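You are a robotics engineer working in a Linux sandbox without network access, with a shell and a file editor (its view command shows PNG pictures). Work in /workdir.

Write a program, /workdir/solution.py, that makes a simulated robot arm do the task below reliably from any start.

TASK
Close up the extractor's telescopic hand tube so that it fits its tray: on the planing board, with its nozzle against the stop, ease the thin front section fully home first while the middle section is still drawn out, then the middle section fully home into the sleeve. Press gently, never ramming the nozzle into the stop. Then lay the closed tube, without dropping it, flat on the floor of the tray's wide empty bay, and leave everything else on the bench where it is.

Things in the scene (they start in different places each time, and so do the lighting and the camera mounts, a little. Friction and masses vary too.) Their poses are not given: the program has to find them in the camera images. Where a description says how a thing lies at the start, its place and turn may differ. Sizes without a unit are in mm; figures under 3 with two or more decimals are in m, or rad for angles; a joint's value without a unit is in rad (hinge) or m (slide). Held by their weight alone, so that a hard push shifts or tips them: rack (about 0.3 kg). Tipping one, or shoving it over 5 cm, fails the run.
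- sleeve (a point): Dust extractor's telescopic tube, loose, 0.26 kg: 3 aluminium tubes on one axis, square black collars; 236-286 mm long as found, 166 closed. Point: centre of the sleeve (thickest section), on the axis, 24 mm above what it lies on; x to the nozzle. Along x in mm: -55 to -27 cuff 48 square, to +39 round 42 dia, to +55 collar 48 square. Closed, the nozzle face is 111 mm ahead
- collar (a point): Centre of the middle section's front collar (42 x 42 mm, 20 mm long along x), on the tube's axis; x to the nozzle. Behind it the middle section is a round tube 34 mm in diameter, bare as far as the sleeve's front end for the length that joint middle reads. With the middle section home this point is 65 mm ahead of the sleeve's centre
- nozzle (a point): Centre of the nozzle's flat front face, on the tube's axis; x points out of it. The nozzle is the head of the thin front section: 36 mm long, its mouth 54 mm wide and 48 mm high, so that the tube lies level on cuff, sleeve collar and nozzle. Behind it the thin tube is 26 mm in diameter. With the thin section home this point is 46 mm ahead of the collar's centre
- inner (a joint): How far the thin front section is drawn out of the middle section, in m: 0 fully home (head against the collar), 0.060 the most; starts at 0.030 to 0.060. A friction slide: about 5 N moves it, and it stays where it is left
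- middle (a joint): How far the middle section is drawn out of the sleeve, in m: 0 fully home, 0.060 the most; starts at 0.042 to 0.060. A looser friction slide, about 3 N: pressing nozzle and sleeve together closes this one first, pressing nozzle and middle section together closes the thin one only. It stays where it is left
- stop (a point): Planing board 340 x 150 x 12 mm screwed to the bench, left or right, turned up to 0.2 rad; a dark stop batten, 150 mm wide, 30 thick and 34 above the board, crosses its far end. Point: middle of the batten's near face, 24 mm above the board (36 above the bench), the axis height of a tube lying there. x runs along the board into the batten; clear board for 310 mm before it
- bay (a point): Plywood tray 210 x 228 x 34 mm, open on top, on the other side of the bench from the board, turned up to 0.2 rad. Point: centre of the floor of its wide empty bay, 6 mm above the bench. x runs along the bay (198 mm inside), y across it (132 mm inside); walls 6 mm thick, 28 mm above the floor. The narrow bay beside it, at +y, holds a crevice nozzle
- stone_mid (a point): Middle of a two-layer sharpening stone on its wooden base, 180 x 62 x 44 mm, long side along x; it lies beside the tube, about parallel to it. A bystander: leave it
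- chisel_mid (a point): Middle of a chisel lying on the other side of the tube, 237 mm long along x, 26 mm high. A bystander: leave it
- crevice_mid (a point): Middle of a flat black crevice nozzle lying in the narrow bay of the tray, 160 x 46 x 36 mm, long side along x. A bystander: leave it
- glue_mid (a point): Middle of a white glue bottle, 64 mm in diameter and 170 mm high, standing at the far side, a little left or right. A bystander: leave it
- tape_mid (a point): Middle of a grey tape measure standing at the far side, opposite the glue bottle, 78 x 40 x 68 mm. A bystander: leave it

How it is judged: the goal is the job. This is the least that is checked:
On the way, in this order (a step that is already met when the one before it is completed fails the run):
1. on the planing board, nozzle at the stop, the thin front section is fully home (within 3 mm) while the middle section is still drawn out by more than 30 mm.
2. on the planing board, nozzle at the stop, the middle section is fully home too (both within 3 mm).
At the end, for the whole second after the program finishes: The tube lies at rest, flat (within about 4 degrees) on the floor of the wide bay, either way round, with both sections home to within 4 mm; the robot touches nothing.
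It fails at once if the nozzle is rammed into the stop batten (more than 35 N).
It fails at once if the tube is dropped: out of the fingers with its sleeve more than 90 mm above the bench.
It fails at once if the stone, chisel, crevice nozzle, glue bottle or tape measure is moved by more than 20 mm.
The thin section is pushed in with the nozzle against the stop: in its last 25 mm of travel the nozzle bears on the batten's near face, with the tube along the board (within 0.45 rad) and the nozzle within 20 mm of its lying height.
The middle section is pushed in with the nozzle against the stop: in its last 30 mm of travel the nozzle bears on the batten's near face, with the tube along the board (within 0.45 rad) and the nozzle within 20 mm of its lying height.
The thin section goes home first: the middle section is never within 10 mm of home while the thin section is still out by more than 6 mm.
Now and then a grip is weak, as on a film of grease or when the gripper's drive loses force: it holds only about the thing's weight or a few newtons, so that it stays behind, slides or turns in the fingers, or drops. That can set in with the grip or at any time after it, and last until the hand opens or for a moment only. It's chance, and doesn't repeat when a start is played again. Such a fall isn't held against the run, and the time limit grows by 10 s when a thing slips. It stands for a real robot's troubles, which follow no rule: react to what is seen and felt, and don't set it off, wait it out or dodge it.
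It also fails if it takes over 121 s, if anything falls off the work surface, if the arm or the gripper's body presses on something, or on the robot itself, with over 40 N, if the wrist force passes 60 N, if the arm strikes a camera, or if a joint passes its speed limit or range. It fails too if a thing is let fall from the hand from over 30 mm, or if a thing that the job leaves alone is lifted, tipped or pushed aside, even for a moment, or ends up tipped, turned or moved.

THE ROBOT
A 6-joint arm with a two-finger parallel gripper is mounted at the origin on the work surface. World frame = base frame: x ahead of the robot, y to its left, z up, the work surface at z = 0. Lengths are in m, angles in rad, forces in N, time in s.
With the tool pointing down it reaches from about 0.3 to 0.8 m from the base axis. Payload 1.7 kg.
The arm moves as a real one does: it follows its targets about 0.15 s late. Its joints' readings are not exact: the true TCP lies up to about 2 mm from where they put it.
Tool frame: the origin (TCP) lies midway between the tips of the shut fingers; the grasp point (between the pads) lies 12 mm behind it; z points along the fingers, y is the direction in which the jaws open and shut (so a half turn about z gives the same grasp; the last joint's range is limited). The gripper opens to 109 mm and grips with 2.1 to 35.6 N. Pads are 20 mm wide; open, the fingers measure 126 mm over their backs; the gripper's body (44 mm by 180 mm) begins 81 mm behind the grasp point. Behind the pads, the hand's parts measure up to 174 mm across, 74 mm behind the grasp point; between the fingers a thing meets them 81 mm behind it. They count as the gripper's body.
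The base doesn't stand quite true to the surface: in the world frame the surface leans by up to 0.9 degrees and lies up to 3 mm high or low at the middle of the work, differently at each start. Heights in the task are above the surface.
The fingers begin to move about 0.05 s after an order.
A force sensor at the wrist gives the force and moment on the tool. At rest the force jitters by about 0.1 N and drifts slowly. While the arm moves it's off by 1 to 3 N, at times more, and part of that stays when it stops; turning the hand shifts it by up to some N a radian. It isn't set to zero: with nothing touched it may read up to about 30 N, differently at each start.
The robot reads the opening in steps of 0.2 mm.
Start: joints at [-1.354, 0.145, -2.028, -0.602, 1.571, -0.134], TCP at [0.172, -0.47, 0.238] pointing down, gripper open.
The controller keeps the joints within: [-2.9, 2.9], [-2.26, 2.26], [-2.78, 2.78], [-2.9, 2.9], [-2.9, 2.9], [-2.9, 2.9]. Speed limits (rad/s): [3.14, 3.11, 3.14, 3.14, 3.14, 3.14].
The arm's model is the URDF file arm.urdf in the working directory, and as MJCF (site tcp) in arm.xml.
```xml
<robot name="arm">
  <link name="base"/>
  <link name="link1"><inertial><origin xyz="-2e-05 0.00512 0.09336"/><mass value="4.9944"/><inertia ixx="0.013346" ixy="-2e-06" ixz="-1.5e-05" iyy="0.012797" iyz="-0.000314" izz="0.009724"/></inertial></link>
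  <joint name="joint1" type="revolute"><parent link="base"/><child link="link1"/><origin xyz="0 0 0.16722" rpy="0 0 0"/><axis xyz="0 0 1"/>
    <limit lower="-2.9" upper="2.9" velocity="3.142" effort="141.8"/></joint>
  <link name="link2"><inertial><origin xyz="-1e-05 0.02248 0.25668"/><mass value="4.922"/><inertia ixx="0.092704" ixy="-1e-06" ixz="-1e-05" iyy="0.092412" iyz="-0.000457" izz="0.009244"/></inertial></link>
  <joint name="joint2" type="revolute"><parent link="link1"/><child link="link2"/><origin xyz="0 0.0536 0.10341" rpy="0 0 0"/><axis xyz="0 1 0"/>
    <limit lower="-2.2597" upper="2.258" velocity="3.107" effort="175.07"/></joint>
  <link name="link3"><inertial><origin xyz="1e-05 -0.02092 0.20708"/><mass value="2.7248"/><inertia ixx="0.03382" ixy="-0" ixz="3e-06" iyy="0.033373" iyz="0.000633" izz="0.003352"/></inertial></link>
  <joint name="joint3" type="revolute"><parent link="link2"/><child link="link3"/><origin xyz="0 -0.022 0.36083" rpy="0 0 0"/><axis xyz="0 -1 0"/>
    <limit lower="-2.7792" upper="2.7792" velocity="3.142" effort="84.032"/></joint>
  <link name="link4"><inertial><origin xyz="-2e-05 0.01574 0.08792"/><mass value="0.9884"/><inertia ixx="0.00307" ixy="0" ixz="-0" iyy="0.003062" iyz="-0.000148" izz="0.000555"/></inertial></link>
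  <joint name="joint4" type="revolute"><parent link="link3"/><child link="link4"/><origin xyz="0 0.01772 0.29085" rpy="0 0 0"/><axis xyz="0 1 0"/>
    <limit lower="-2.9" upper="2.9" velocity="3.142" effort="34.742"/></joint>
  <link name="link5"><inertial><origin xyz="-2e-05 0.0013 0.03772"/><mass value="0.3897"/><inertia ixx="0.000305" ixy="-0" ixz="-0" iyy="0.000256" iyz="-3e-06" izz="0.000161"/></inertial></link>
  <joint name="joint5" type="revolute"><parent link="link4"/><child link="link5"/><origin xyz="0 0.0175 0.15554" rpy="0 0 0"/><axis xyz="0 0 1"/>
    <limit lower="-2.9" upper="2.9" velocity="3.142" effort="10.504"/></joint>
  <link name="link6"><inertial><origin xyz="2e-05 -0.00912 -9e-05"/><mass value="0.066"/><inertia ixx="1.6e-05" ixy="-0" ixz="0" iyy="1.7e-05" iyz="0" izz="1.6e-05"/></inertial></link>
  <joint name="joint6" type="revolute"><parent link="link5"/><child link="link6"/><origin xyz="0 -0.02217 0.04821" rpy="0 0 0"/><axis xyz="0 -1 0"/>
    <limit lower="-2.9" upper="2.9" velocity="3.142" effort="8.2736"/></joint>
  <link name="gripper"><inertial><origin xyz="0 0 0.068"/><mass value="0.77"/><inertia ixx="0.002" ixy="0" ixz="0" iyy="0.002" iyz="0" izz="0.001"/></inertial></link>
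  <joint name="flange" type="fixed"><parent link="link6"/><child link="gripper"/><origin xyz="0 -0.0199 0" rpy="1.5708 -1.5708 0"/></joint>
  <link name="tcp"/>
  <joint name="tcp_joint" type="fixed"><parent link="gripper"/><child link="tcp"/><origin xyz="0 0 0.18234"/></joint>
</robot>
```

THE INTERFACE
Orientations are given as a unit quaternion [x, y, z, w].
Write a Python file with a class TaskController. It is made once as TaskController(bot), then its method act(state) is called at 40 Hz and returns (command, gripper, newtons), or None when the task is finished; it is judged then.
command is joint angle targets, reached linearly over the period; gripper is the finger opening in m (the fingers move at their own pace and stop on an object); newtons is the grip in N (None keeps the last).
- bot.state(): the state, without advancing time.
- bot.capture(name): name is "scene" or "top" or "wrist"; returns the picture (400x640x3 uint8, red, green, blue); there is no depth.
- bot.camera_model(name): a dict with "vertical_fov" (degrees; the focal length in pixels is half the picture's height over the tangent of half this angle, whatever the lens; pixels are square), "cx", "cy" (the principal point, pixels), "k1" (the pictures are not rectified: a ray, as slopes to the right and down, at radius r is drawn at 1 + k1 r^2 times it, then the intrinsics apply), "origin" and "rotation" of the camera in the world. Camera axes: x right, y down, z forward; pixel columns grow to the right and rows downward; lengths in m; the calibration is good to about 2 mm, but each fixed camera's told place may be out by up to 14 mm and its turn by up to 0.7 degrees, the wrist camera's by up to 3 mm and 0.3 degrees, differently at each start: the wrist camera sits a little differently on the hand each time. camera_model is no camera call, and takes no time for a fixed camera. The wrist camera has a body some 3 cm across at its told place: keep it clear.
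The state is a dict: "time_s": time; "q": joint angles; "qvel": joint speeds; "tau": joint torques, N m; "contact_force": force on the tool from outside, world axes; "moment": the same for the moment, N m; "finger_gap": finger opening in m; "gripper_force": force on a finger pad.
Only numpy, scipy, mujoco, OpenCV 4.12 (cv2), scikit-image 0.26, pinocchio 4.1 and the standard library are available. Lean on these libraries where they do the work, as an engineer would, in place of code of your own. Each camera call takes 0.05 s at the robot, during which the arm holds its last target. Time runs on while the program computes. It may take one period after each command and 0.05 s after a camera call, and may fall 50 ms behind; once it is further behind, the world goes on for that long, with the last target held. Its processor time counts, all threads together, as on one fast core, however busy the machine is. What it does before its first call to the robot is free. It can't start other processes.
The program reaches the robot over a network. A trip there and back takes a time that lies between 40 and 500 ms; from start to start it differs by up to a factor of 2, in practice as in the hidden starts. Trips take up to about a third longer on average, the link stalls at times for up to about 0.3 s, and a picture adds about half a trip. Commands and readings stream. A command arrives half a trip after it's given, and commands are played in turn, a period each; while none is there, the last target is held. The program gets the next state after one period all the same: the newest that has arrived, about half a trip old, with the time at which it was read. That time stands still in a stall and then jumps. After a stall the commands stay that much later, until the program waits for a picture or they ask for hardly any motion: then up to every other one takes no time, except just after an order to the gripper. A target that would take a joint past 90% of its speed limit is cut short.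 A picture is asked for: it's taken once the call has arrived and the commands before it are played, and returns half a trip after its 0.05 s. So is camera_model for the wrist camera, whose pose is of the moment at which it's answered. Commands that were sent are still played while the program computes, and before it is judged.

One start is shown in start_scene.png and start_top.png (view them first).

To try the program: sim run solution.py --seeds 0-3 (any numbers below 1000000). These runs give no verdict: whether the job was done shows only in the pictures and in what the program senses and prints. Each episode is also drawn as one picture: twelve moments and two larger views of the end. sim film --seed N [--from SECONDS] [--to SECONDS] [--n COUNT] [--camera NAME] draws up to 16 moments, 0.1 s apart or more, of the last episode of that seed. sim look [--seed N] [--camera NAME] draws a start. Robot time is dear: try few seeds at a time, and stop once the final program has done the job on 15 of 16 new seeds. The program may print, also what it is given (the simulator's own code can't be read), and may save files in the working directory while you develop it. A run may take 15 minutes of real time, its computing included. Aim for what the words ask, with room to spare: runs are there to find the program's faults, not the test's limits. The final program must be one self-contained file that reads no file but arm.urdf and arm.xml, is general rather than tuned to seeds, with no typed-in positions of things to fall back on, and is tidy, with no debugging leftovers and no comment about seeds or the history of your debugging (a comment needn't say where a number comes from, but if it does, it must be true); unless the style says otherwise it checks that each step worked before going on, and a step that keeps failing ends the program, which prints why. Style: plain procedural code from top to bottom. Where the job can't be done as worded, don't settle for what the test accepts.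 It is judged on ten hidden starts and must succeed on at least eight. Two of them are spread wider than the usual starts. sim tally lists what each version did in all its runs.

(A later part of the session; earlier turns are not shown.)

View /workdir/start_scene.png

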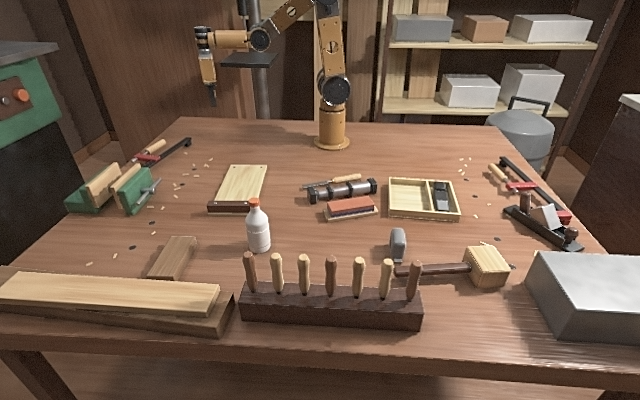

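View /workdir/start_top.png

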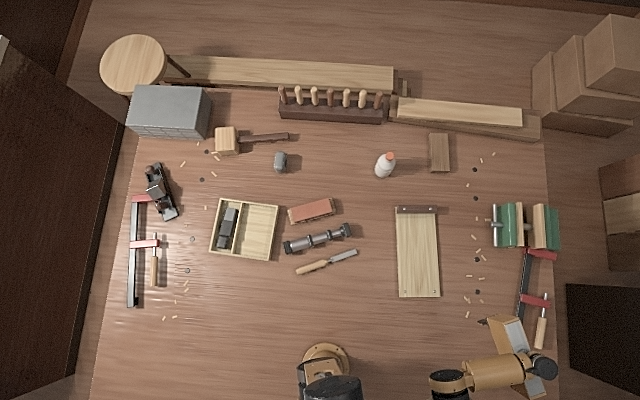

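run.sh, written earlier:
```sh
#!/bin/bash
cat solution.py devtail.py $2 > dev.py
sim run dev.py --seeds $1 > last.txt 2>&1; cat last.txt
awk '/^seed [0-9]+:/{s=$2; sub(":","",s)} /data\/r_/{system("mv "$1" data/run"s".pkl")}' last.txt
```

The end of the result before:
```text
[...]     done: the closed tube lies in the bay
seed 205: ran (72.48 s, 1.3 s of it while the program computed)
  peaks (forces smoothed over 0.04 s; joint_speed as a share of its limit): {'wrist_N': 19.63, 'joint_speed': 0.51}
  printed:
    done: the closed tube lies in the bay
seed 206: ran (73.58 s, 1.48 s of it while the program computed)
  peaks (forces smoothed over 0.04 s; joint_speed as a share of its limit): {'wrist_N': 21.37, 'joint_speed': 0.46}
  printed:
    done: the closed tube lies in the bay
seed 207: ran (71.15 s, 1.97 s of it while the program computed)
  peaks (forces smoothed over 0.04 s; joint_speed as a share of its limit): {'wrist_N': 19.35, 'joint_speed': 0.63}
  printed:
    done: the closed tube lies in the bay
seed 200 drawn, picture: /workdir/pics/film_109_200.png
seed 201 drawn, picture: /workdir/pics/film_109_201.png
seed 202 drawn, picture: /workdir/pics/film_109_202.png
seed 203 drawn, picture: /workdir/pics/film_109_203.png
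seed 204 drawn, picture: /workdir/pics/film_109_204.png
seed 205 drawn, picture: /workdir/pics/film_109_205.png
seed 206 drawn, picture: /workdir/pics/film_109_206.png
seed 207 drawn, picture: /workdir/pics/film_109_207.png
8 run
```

```bash
cd /workdir; cat > sheet.py <<'E'
import cv2,numpy as np,glob,sys
rows=[]
for s in sys.argv[1:]:
    f=cv2.imread(sorted(glob.glob(f'pics/film_*_{s}.png'))[-1])
    a,b=f[60:200,40:270],f[510:650,940:1170]
    d=cv2.absdiff(a,b)*3
    rows.append(np.hstack([cv2.resize(x,(460,280),interpolation=cv2.INTER_CUBIC) for x in (a,b,d)]+[cv2.resize(f[675:,:600],(373,280))]))
cv2.imwrite('m.png',np.vstack(rows))
E
python3 sheet.py 200 201 202 203 204 205 206 207
```

View /workdir/m.png

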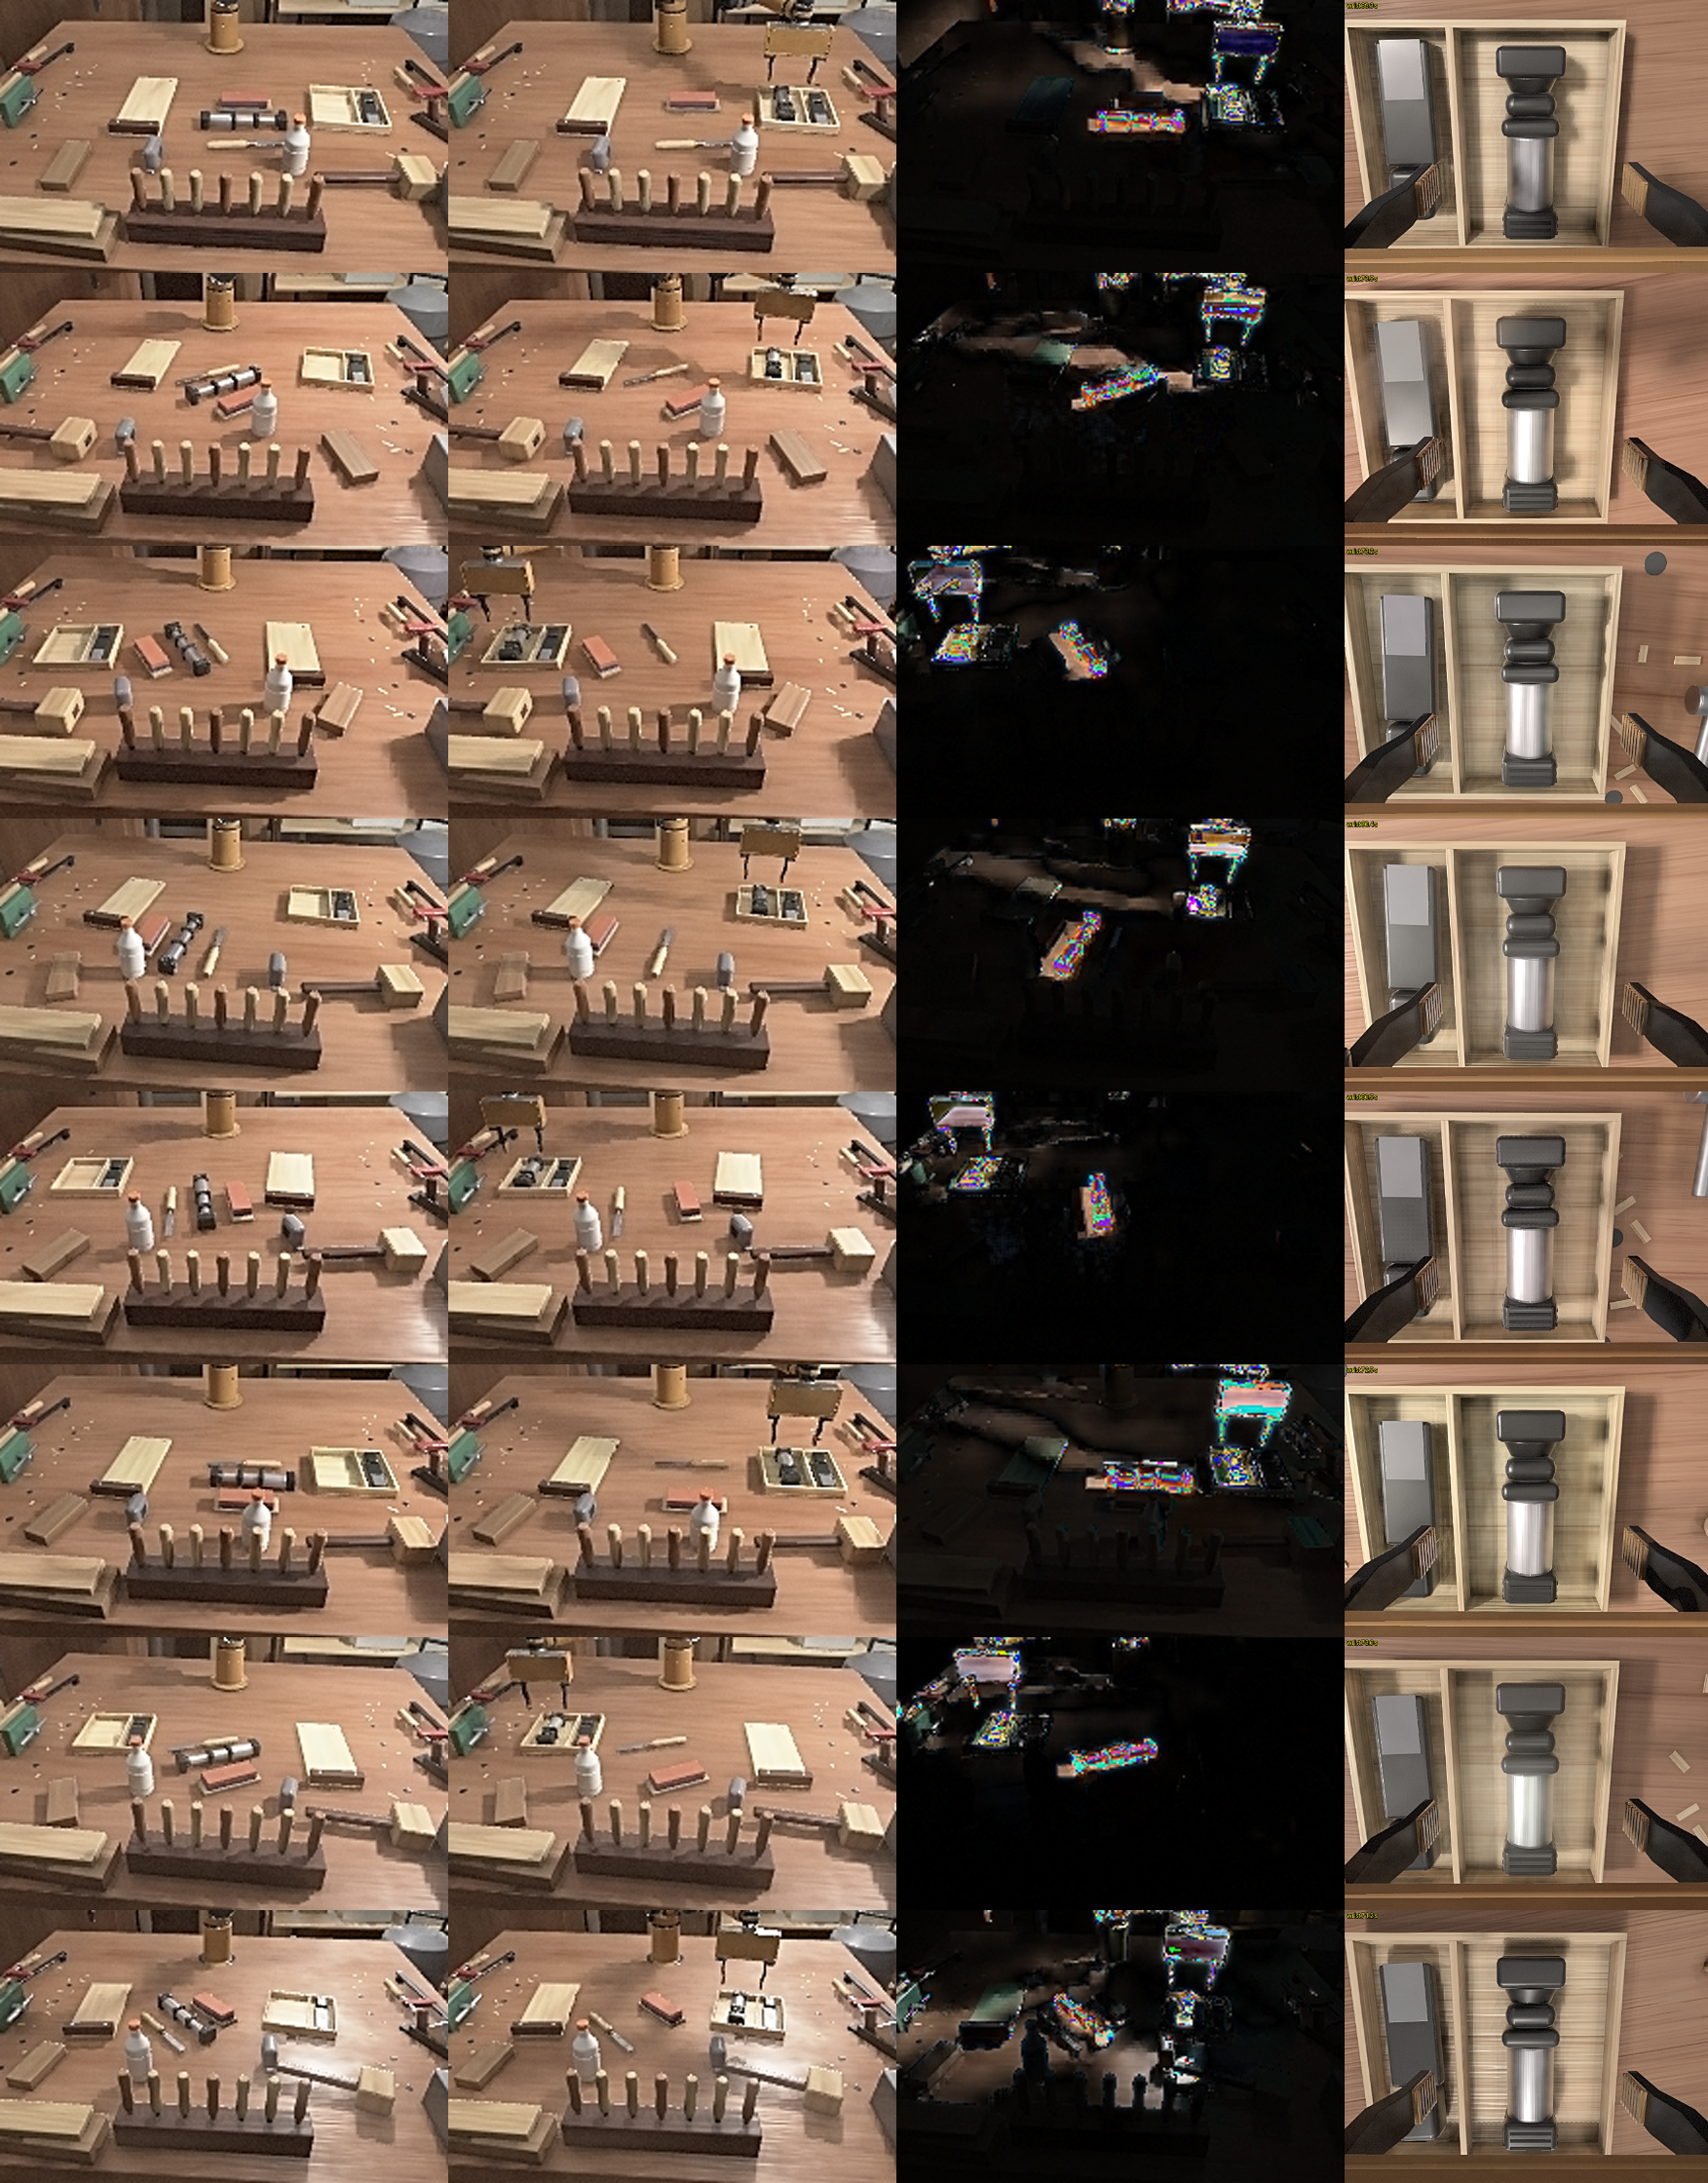

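```bash
cd /workdir; sim run solution.py --seeds 208-215 | grep -v drawn; python3 sheet.py 208 209 210 211 212 213 214 215
```

View /workdir/m.png

```text
seed 208: ran (71.06 s, 1.56 s of it while the program computed)
  peaks (forces smoothed over 0.04 s; joint_speed as a share of its limit): {'wrist_N': 21.1, 'joint_speed': 0.63}
  printed:
    done: the closed tube lies in the bay
seed 209: ran (67.49 s, 1.71 s of it while the program computed)
  peaks (forces smoothed over 0.04 s; joint_speed as a share of its limit): {'wrist_N': 21.9, 'joint_speed': 0.58}
  printed:
    done: the closed tube lies in the bay
seed 210: ran (65.74 s, 1.45 s of it while the program computed)
  peaks (forces smoothed over 0.04 s; joint_speed as a share of its limit): {'wrist_N': 21.55, 'joint_speed': 0.55}
  printed:
    done: the closed tube lies in the bay
seed 211: ran (93.42 s, 1.69 s of it while the program computed)
  peaks (forces smoothed over 0.04 s; joint_speed as a share of its limit): {'wrist_N': 22.13, 'joint_speed': 0.65}
  printed:
    the tube slipped out on the way
    done: the closed tube lies in the bay
seed 212: ran (74.18 s, 2.06 s of it while the program computed)
  peaks (forces smoothed over 0.04 s; joint_speed as a share of its limit): {'wrist_N': 19.64, 'joint_speed': 0.64}
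  printed:
    done: the closed tube lies in the bay
seed 213: ran (69.68 s, 1.25 s of it while the program computed)
  peaks (forces smoothed over 0.04 s; joint_speed as a share of its limit): {'wrist_N': 20.05, 'joint_speed': 0.51}
  printed:
    done: the closed tube lies in the bay
seed 214: ran (75.47 s, 1.68 s of it while the program computed)
  peaks (forces smoothed over 0.04 s; joint_speed as a share of its limit): {'wrist_N': 19.6, 'joint_speed': 0.63}
  printed:
    done: the closed tube lies in the bay
seed 215: ran (67.89 s, 1.37 s of it while the program computed)
  peaks (forces smoothed over 0.04 s; joint_speed as a share of its limit): {'wrist_N': 21.61, 'joint_speed': 0.49}
  printed:
    done: the closed tube lies in the bay
8 run
```

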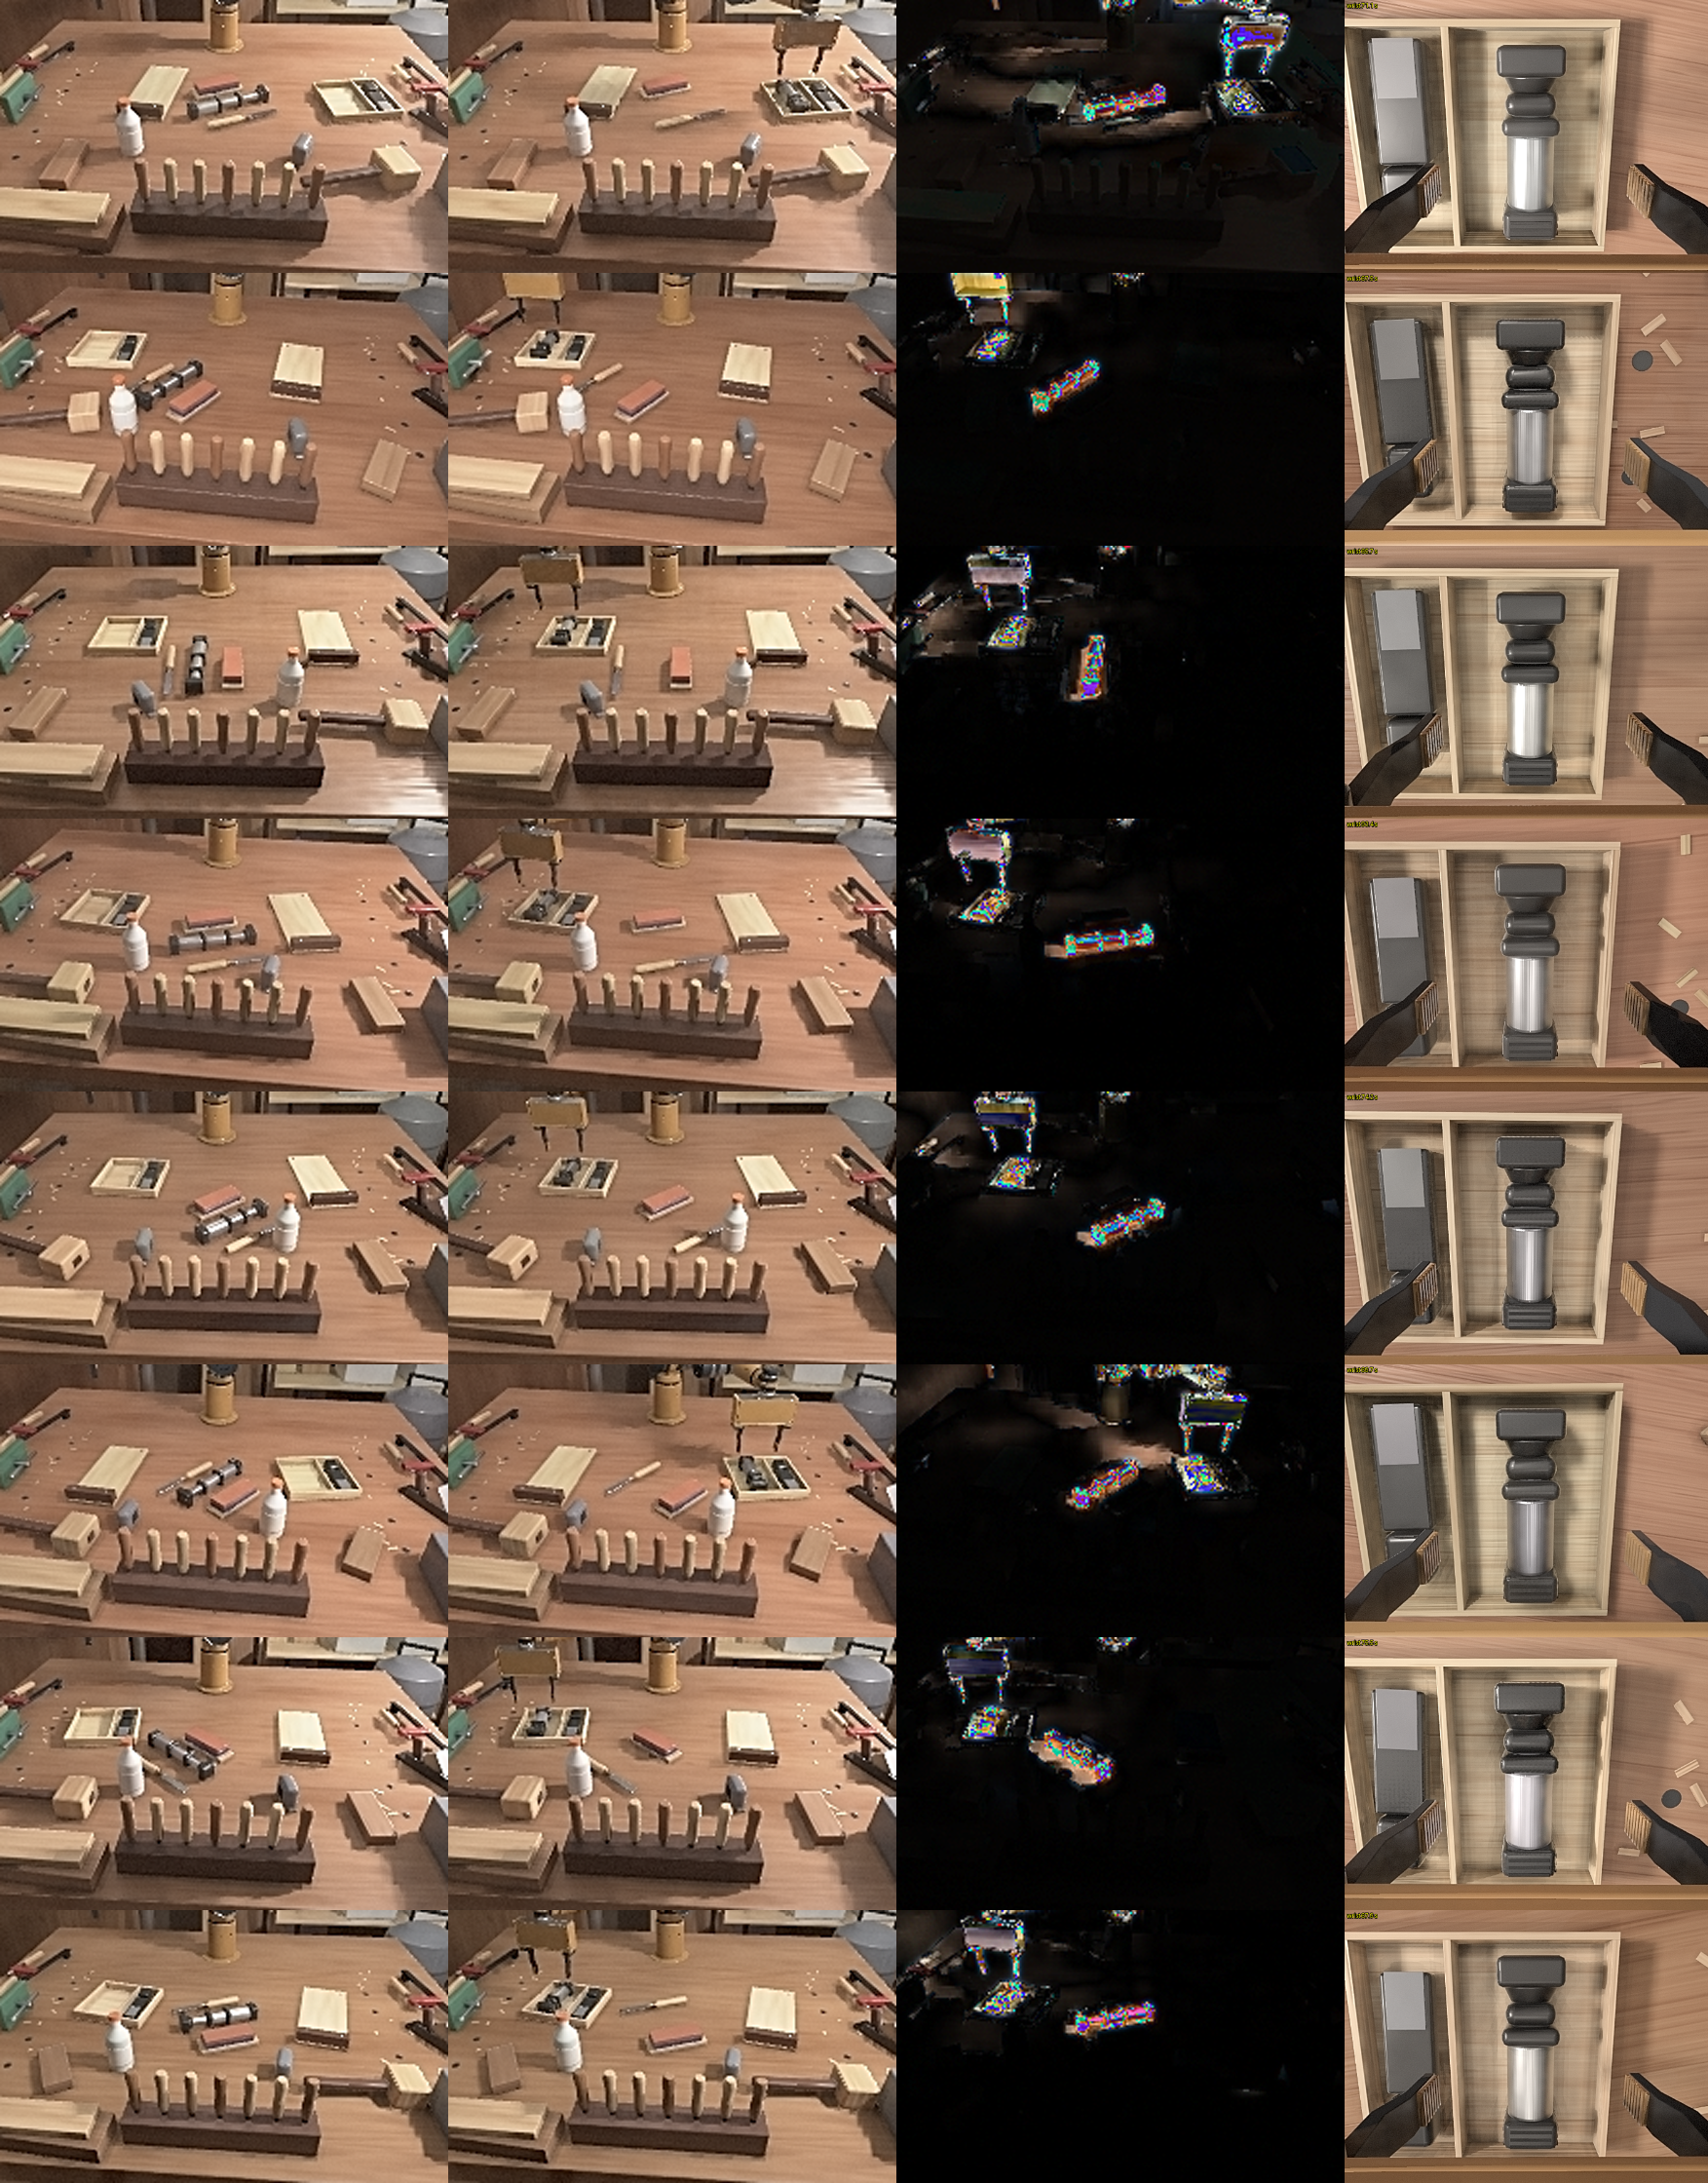

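```bash
cd /workdir; sim tally solution.py | tail -25; cp pics/film_*_211.png m.png; sim film --seed 211 --from 14 --to 26 --n 16 --camera scene; mkdir -p dev; mv dev*.py d1.py drop_t.py probe*.py vis.py kin.py fit.py bench.py com.py press.py plot.py show.py sheet.py run.sh last.txt dev/; ls; grep -n -i "seed\|debug\|open(" solution.py
```

View /workdir/m.png

```text
versions 1-7: 44 runs
version 8, dev.py: 1 runs, on seeds 13; peak wrist force 23 N, highest fall 0 mm, largest shift of a thing to be left alone 0 mm
version 9, dev.py: 4 runs, on seeds 0-3; peak wrist force 21 N, highest fall 0 mm, largest shift of a thing to be left alone 0 mm
version 10, dev.py: 6 runs, on seeds 4-9; peak wrist force 25 N, highest fall 0 mm, largest shift of a thing to be left alone 0 mm
version 11, dev.py: 1 runs, on seeds 10; peak wrist force 28 N, highest fall 11 mm, largest shift of a thing to be left alone 7 mm
version 12, dev.py: 1 runs, on seeds 11; peak wrist force 23 N, highest fall 29 mm, largest shift of a thing to be left alone 0 mm
version 13, dev.py: 1 runs, on seeds 12; peak wrist force 20 N, highest fall 25 mm, largest shift of a thing to be left alone 19 mm
version 14, dev.py: 1 runs, on seeds 15; peak wrist force 19 N, highest fall 18 mm, largest shift of a thing to be left alone 32 mm
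version 15, dev.py: 1 runs, on seeds 12; peak wrist force 21 N, highest fall 21 mm, largest shift of a thing to be left alone 0 mm
version 16, probe.py: 36 runs, on seeds 100-135; peak wrist force 0 N, highest fall 0 mm, largest shift of a thing to be left alone 0 mm
version 17, dev.py: 4 runs, on seeds 20-23; peak wrist force 24 N, highest fall 0 mm, largest shift of a thing to be left alone 0 mm
version 18, dev.py: 1 runs, on seeds 22; peak wrist force 22 N, highest fall 0 mm, largest shift of a thing to be left alone 0 mm
version 19, solution.py as it stands: 16 runs, on seeds 200-215; peak wrist force 22 N, highest fall 7 mm, largest shift of a thing to be left alone 0 mm
picture: /workdir/pics/part_1_211.png
arm.urdf
arm.xml
data
dev
m.png
p.png
pics
q.png
solution.py
start_scene.png
start_top.png
```

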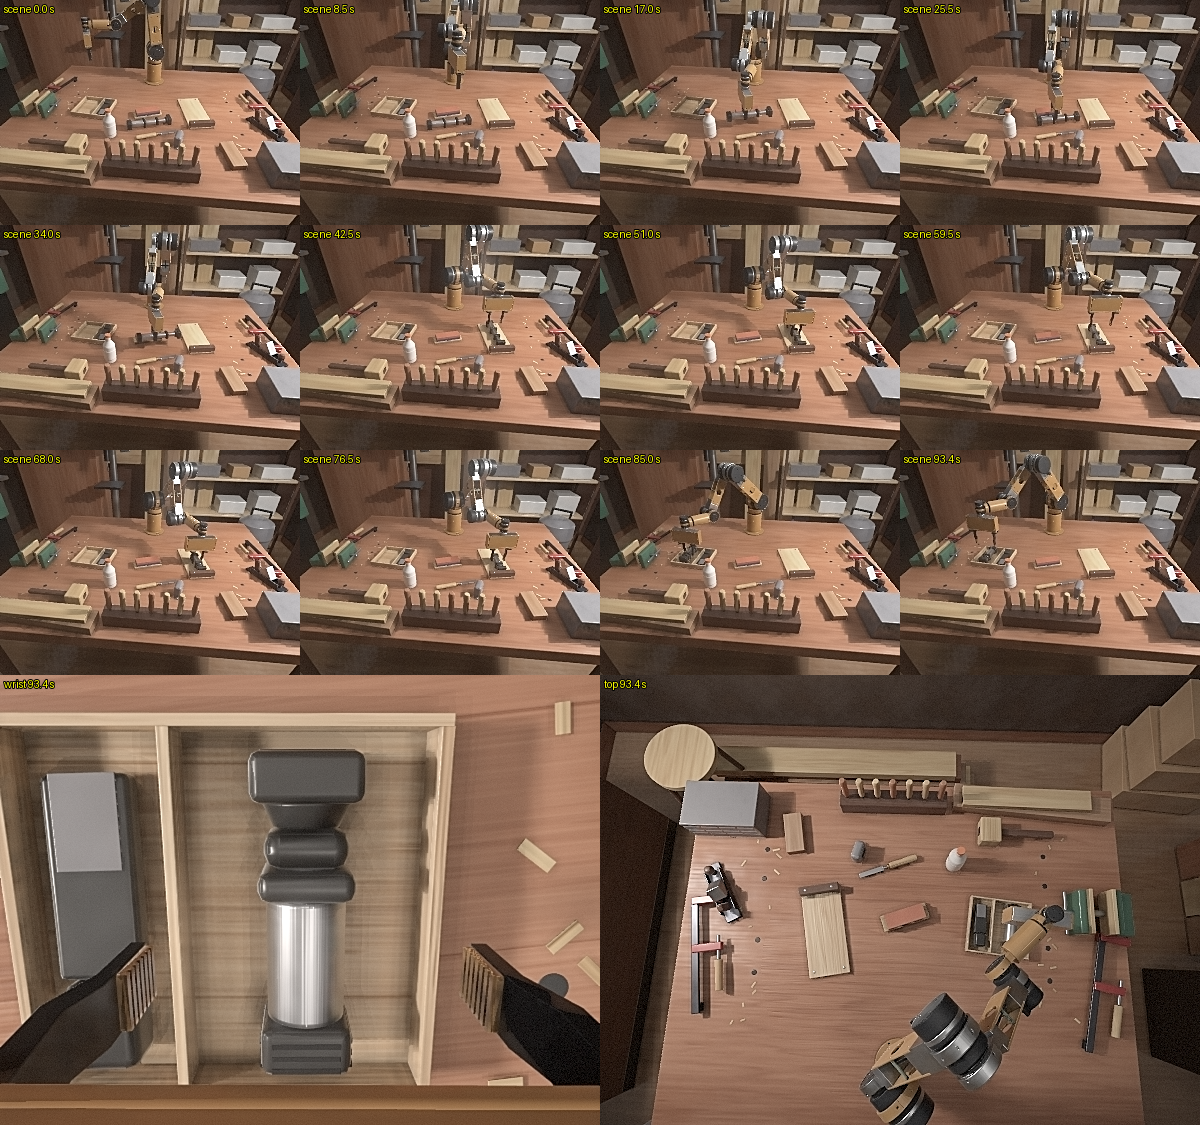

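```bash
cd /workdir && sim tally | tail -60; python3 -c "import ast;ast.parse(open('solution.py').read());print('parses')"; wc -l solution.py; grep -n -i -E "seed|debug|imwrite|open\(" solution.py
```

```text
versions 1-7: 44 runs
version 8, dev.py: 1 runs, on seeds 13; peak wrist force 23 N, highest fall 0 mm, largest shift of a thing to be left alone 0 mm
version 9, dev.py: 4 runs, on seeds 0-3; peak wrist force 21 N, highest fall 0 mm, largest shift of a thing to be left alone 0 mm
version 10, dev.py: 6 runs, on seeds 4-9; peak wrist force 25 N, highest fall 0 mm, largest shift of a thing to be left alone 0 mm
version 11, dev.py: 1 runs, on seeds 10; peak wrist force 28 N, highest fall 11 mm, largest shift of a thing to be left alone 7 mm
version 12, dev.py: 1 runs, on seeds 11; peak wrist force 23 N, highest fall 29 mm, largest shift of a thing to be left alone 0 mm
version 13, dev.py: 1 runs, on seeds 12; peak wrist force 20 N, highest fall 25 mm, largest shift of a thing to be left alone 19 mm
version 14, dev.py: 1 runs, on seeds 15; peak wrist force 19 N, highest fall 18 mm, largest shift of a thing to be left alone 32 mm
version 15, dev.py: 1 runs, on seeds 12; peak wrist force 21 N, highest fall 21 mm, largest shift of a thing to be left alone 0 mm
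version 16, probe.py: 36 runs, on seeds 100-135; peak wrist force 0 N, highest fall 0 mm, largest shift of a thing to be left alone 0 mm
version 17, dev.py: 4 runs, on seeds 20-23; peak wrist force 24 N, highest fall 0 mm, largest shift of a thing to be left alone 0 mm
version 18, dev.py: 1 runs, on seeds 22; peak wrist force 22 N, highest fall 0 mm, largest shift of a thing to be left alone 0 mm
version 19, solution.py as it stands: 16 runs, on seeds 200-215; peak wrist force 22 N, highest fall 7 mm, largest shift of a thing to be left alone 0 mm
parses
871 solution.py
```

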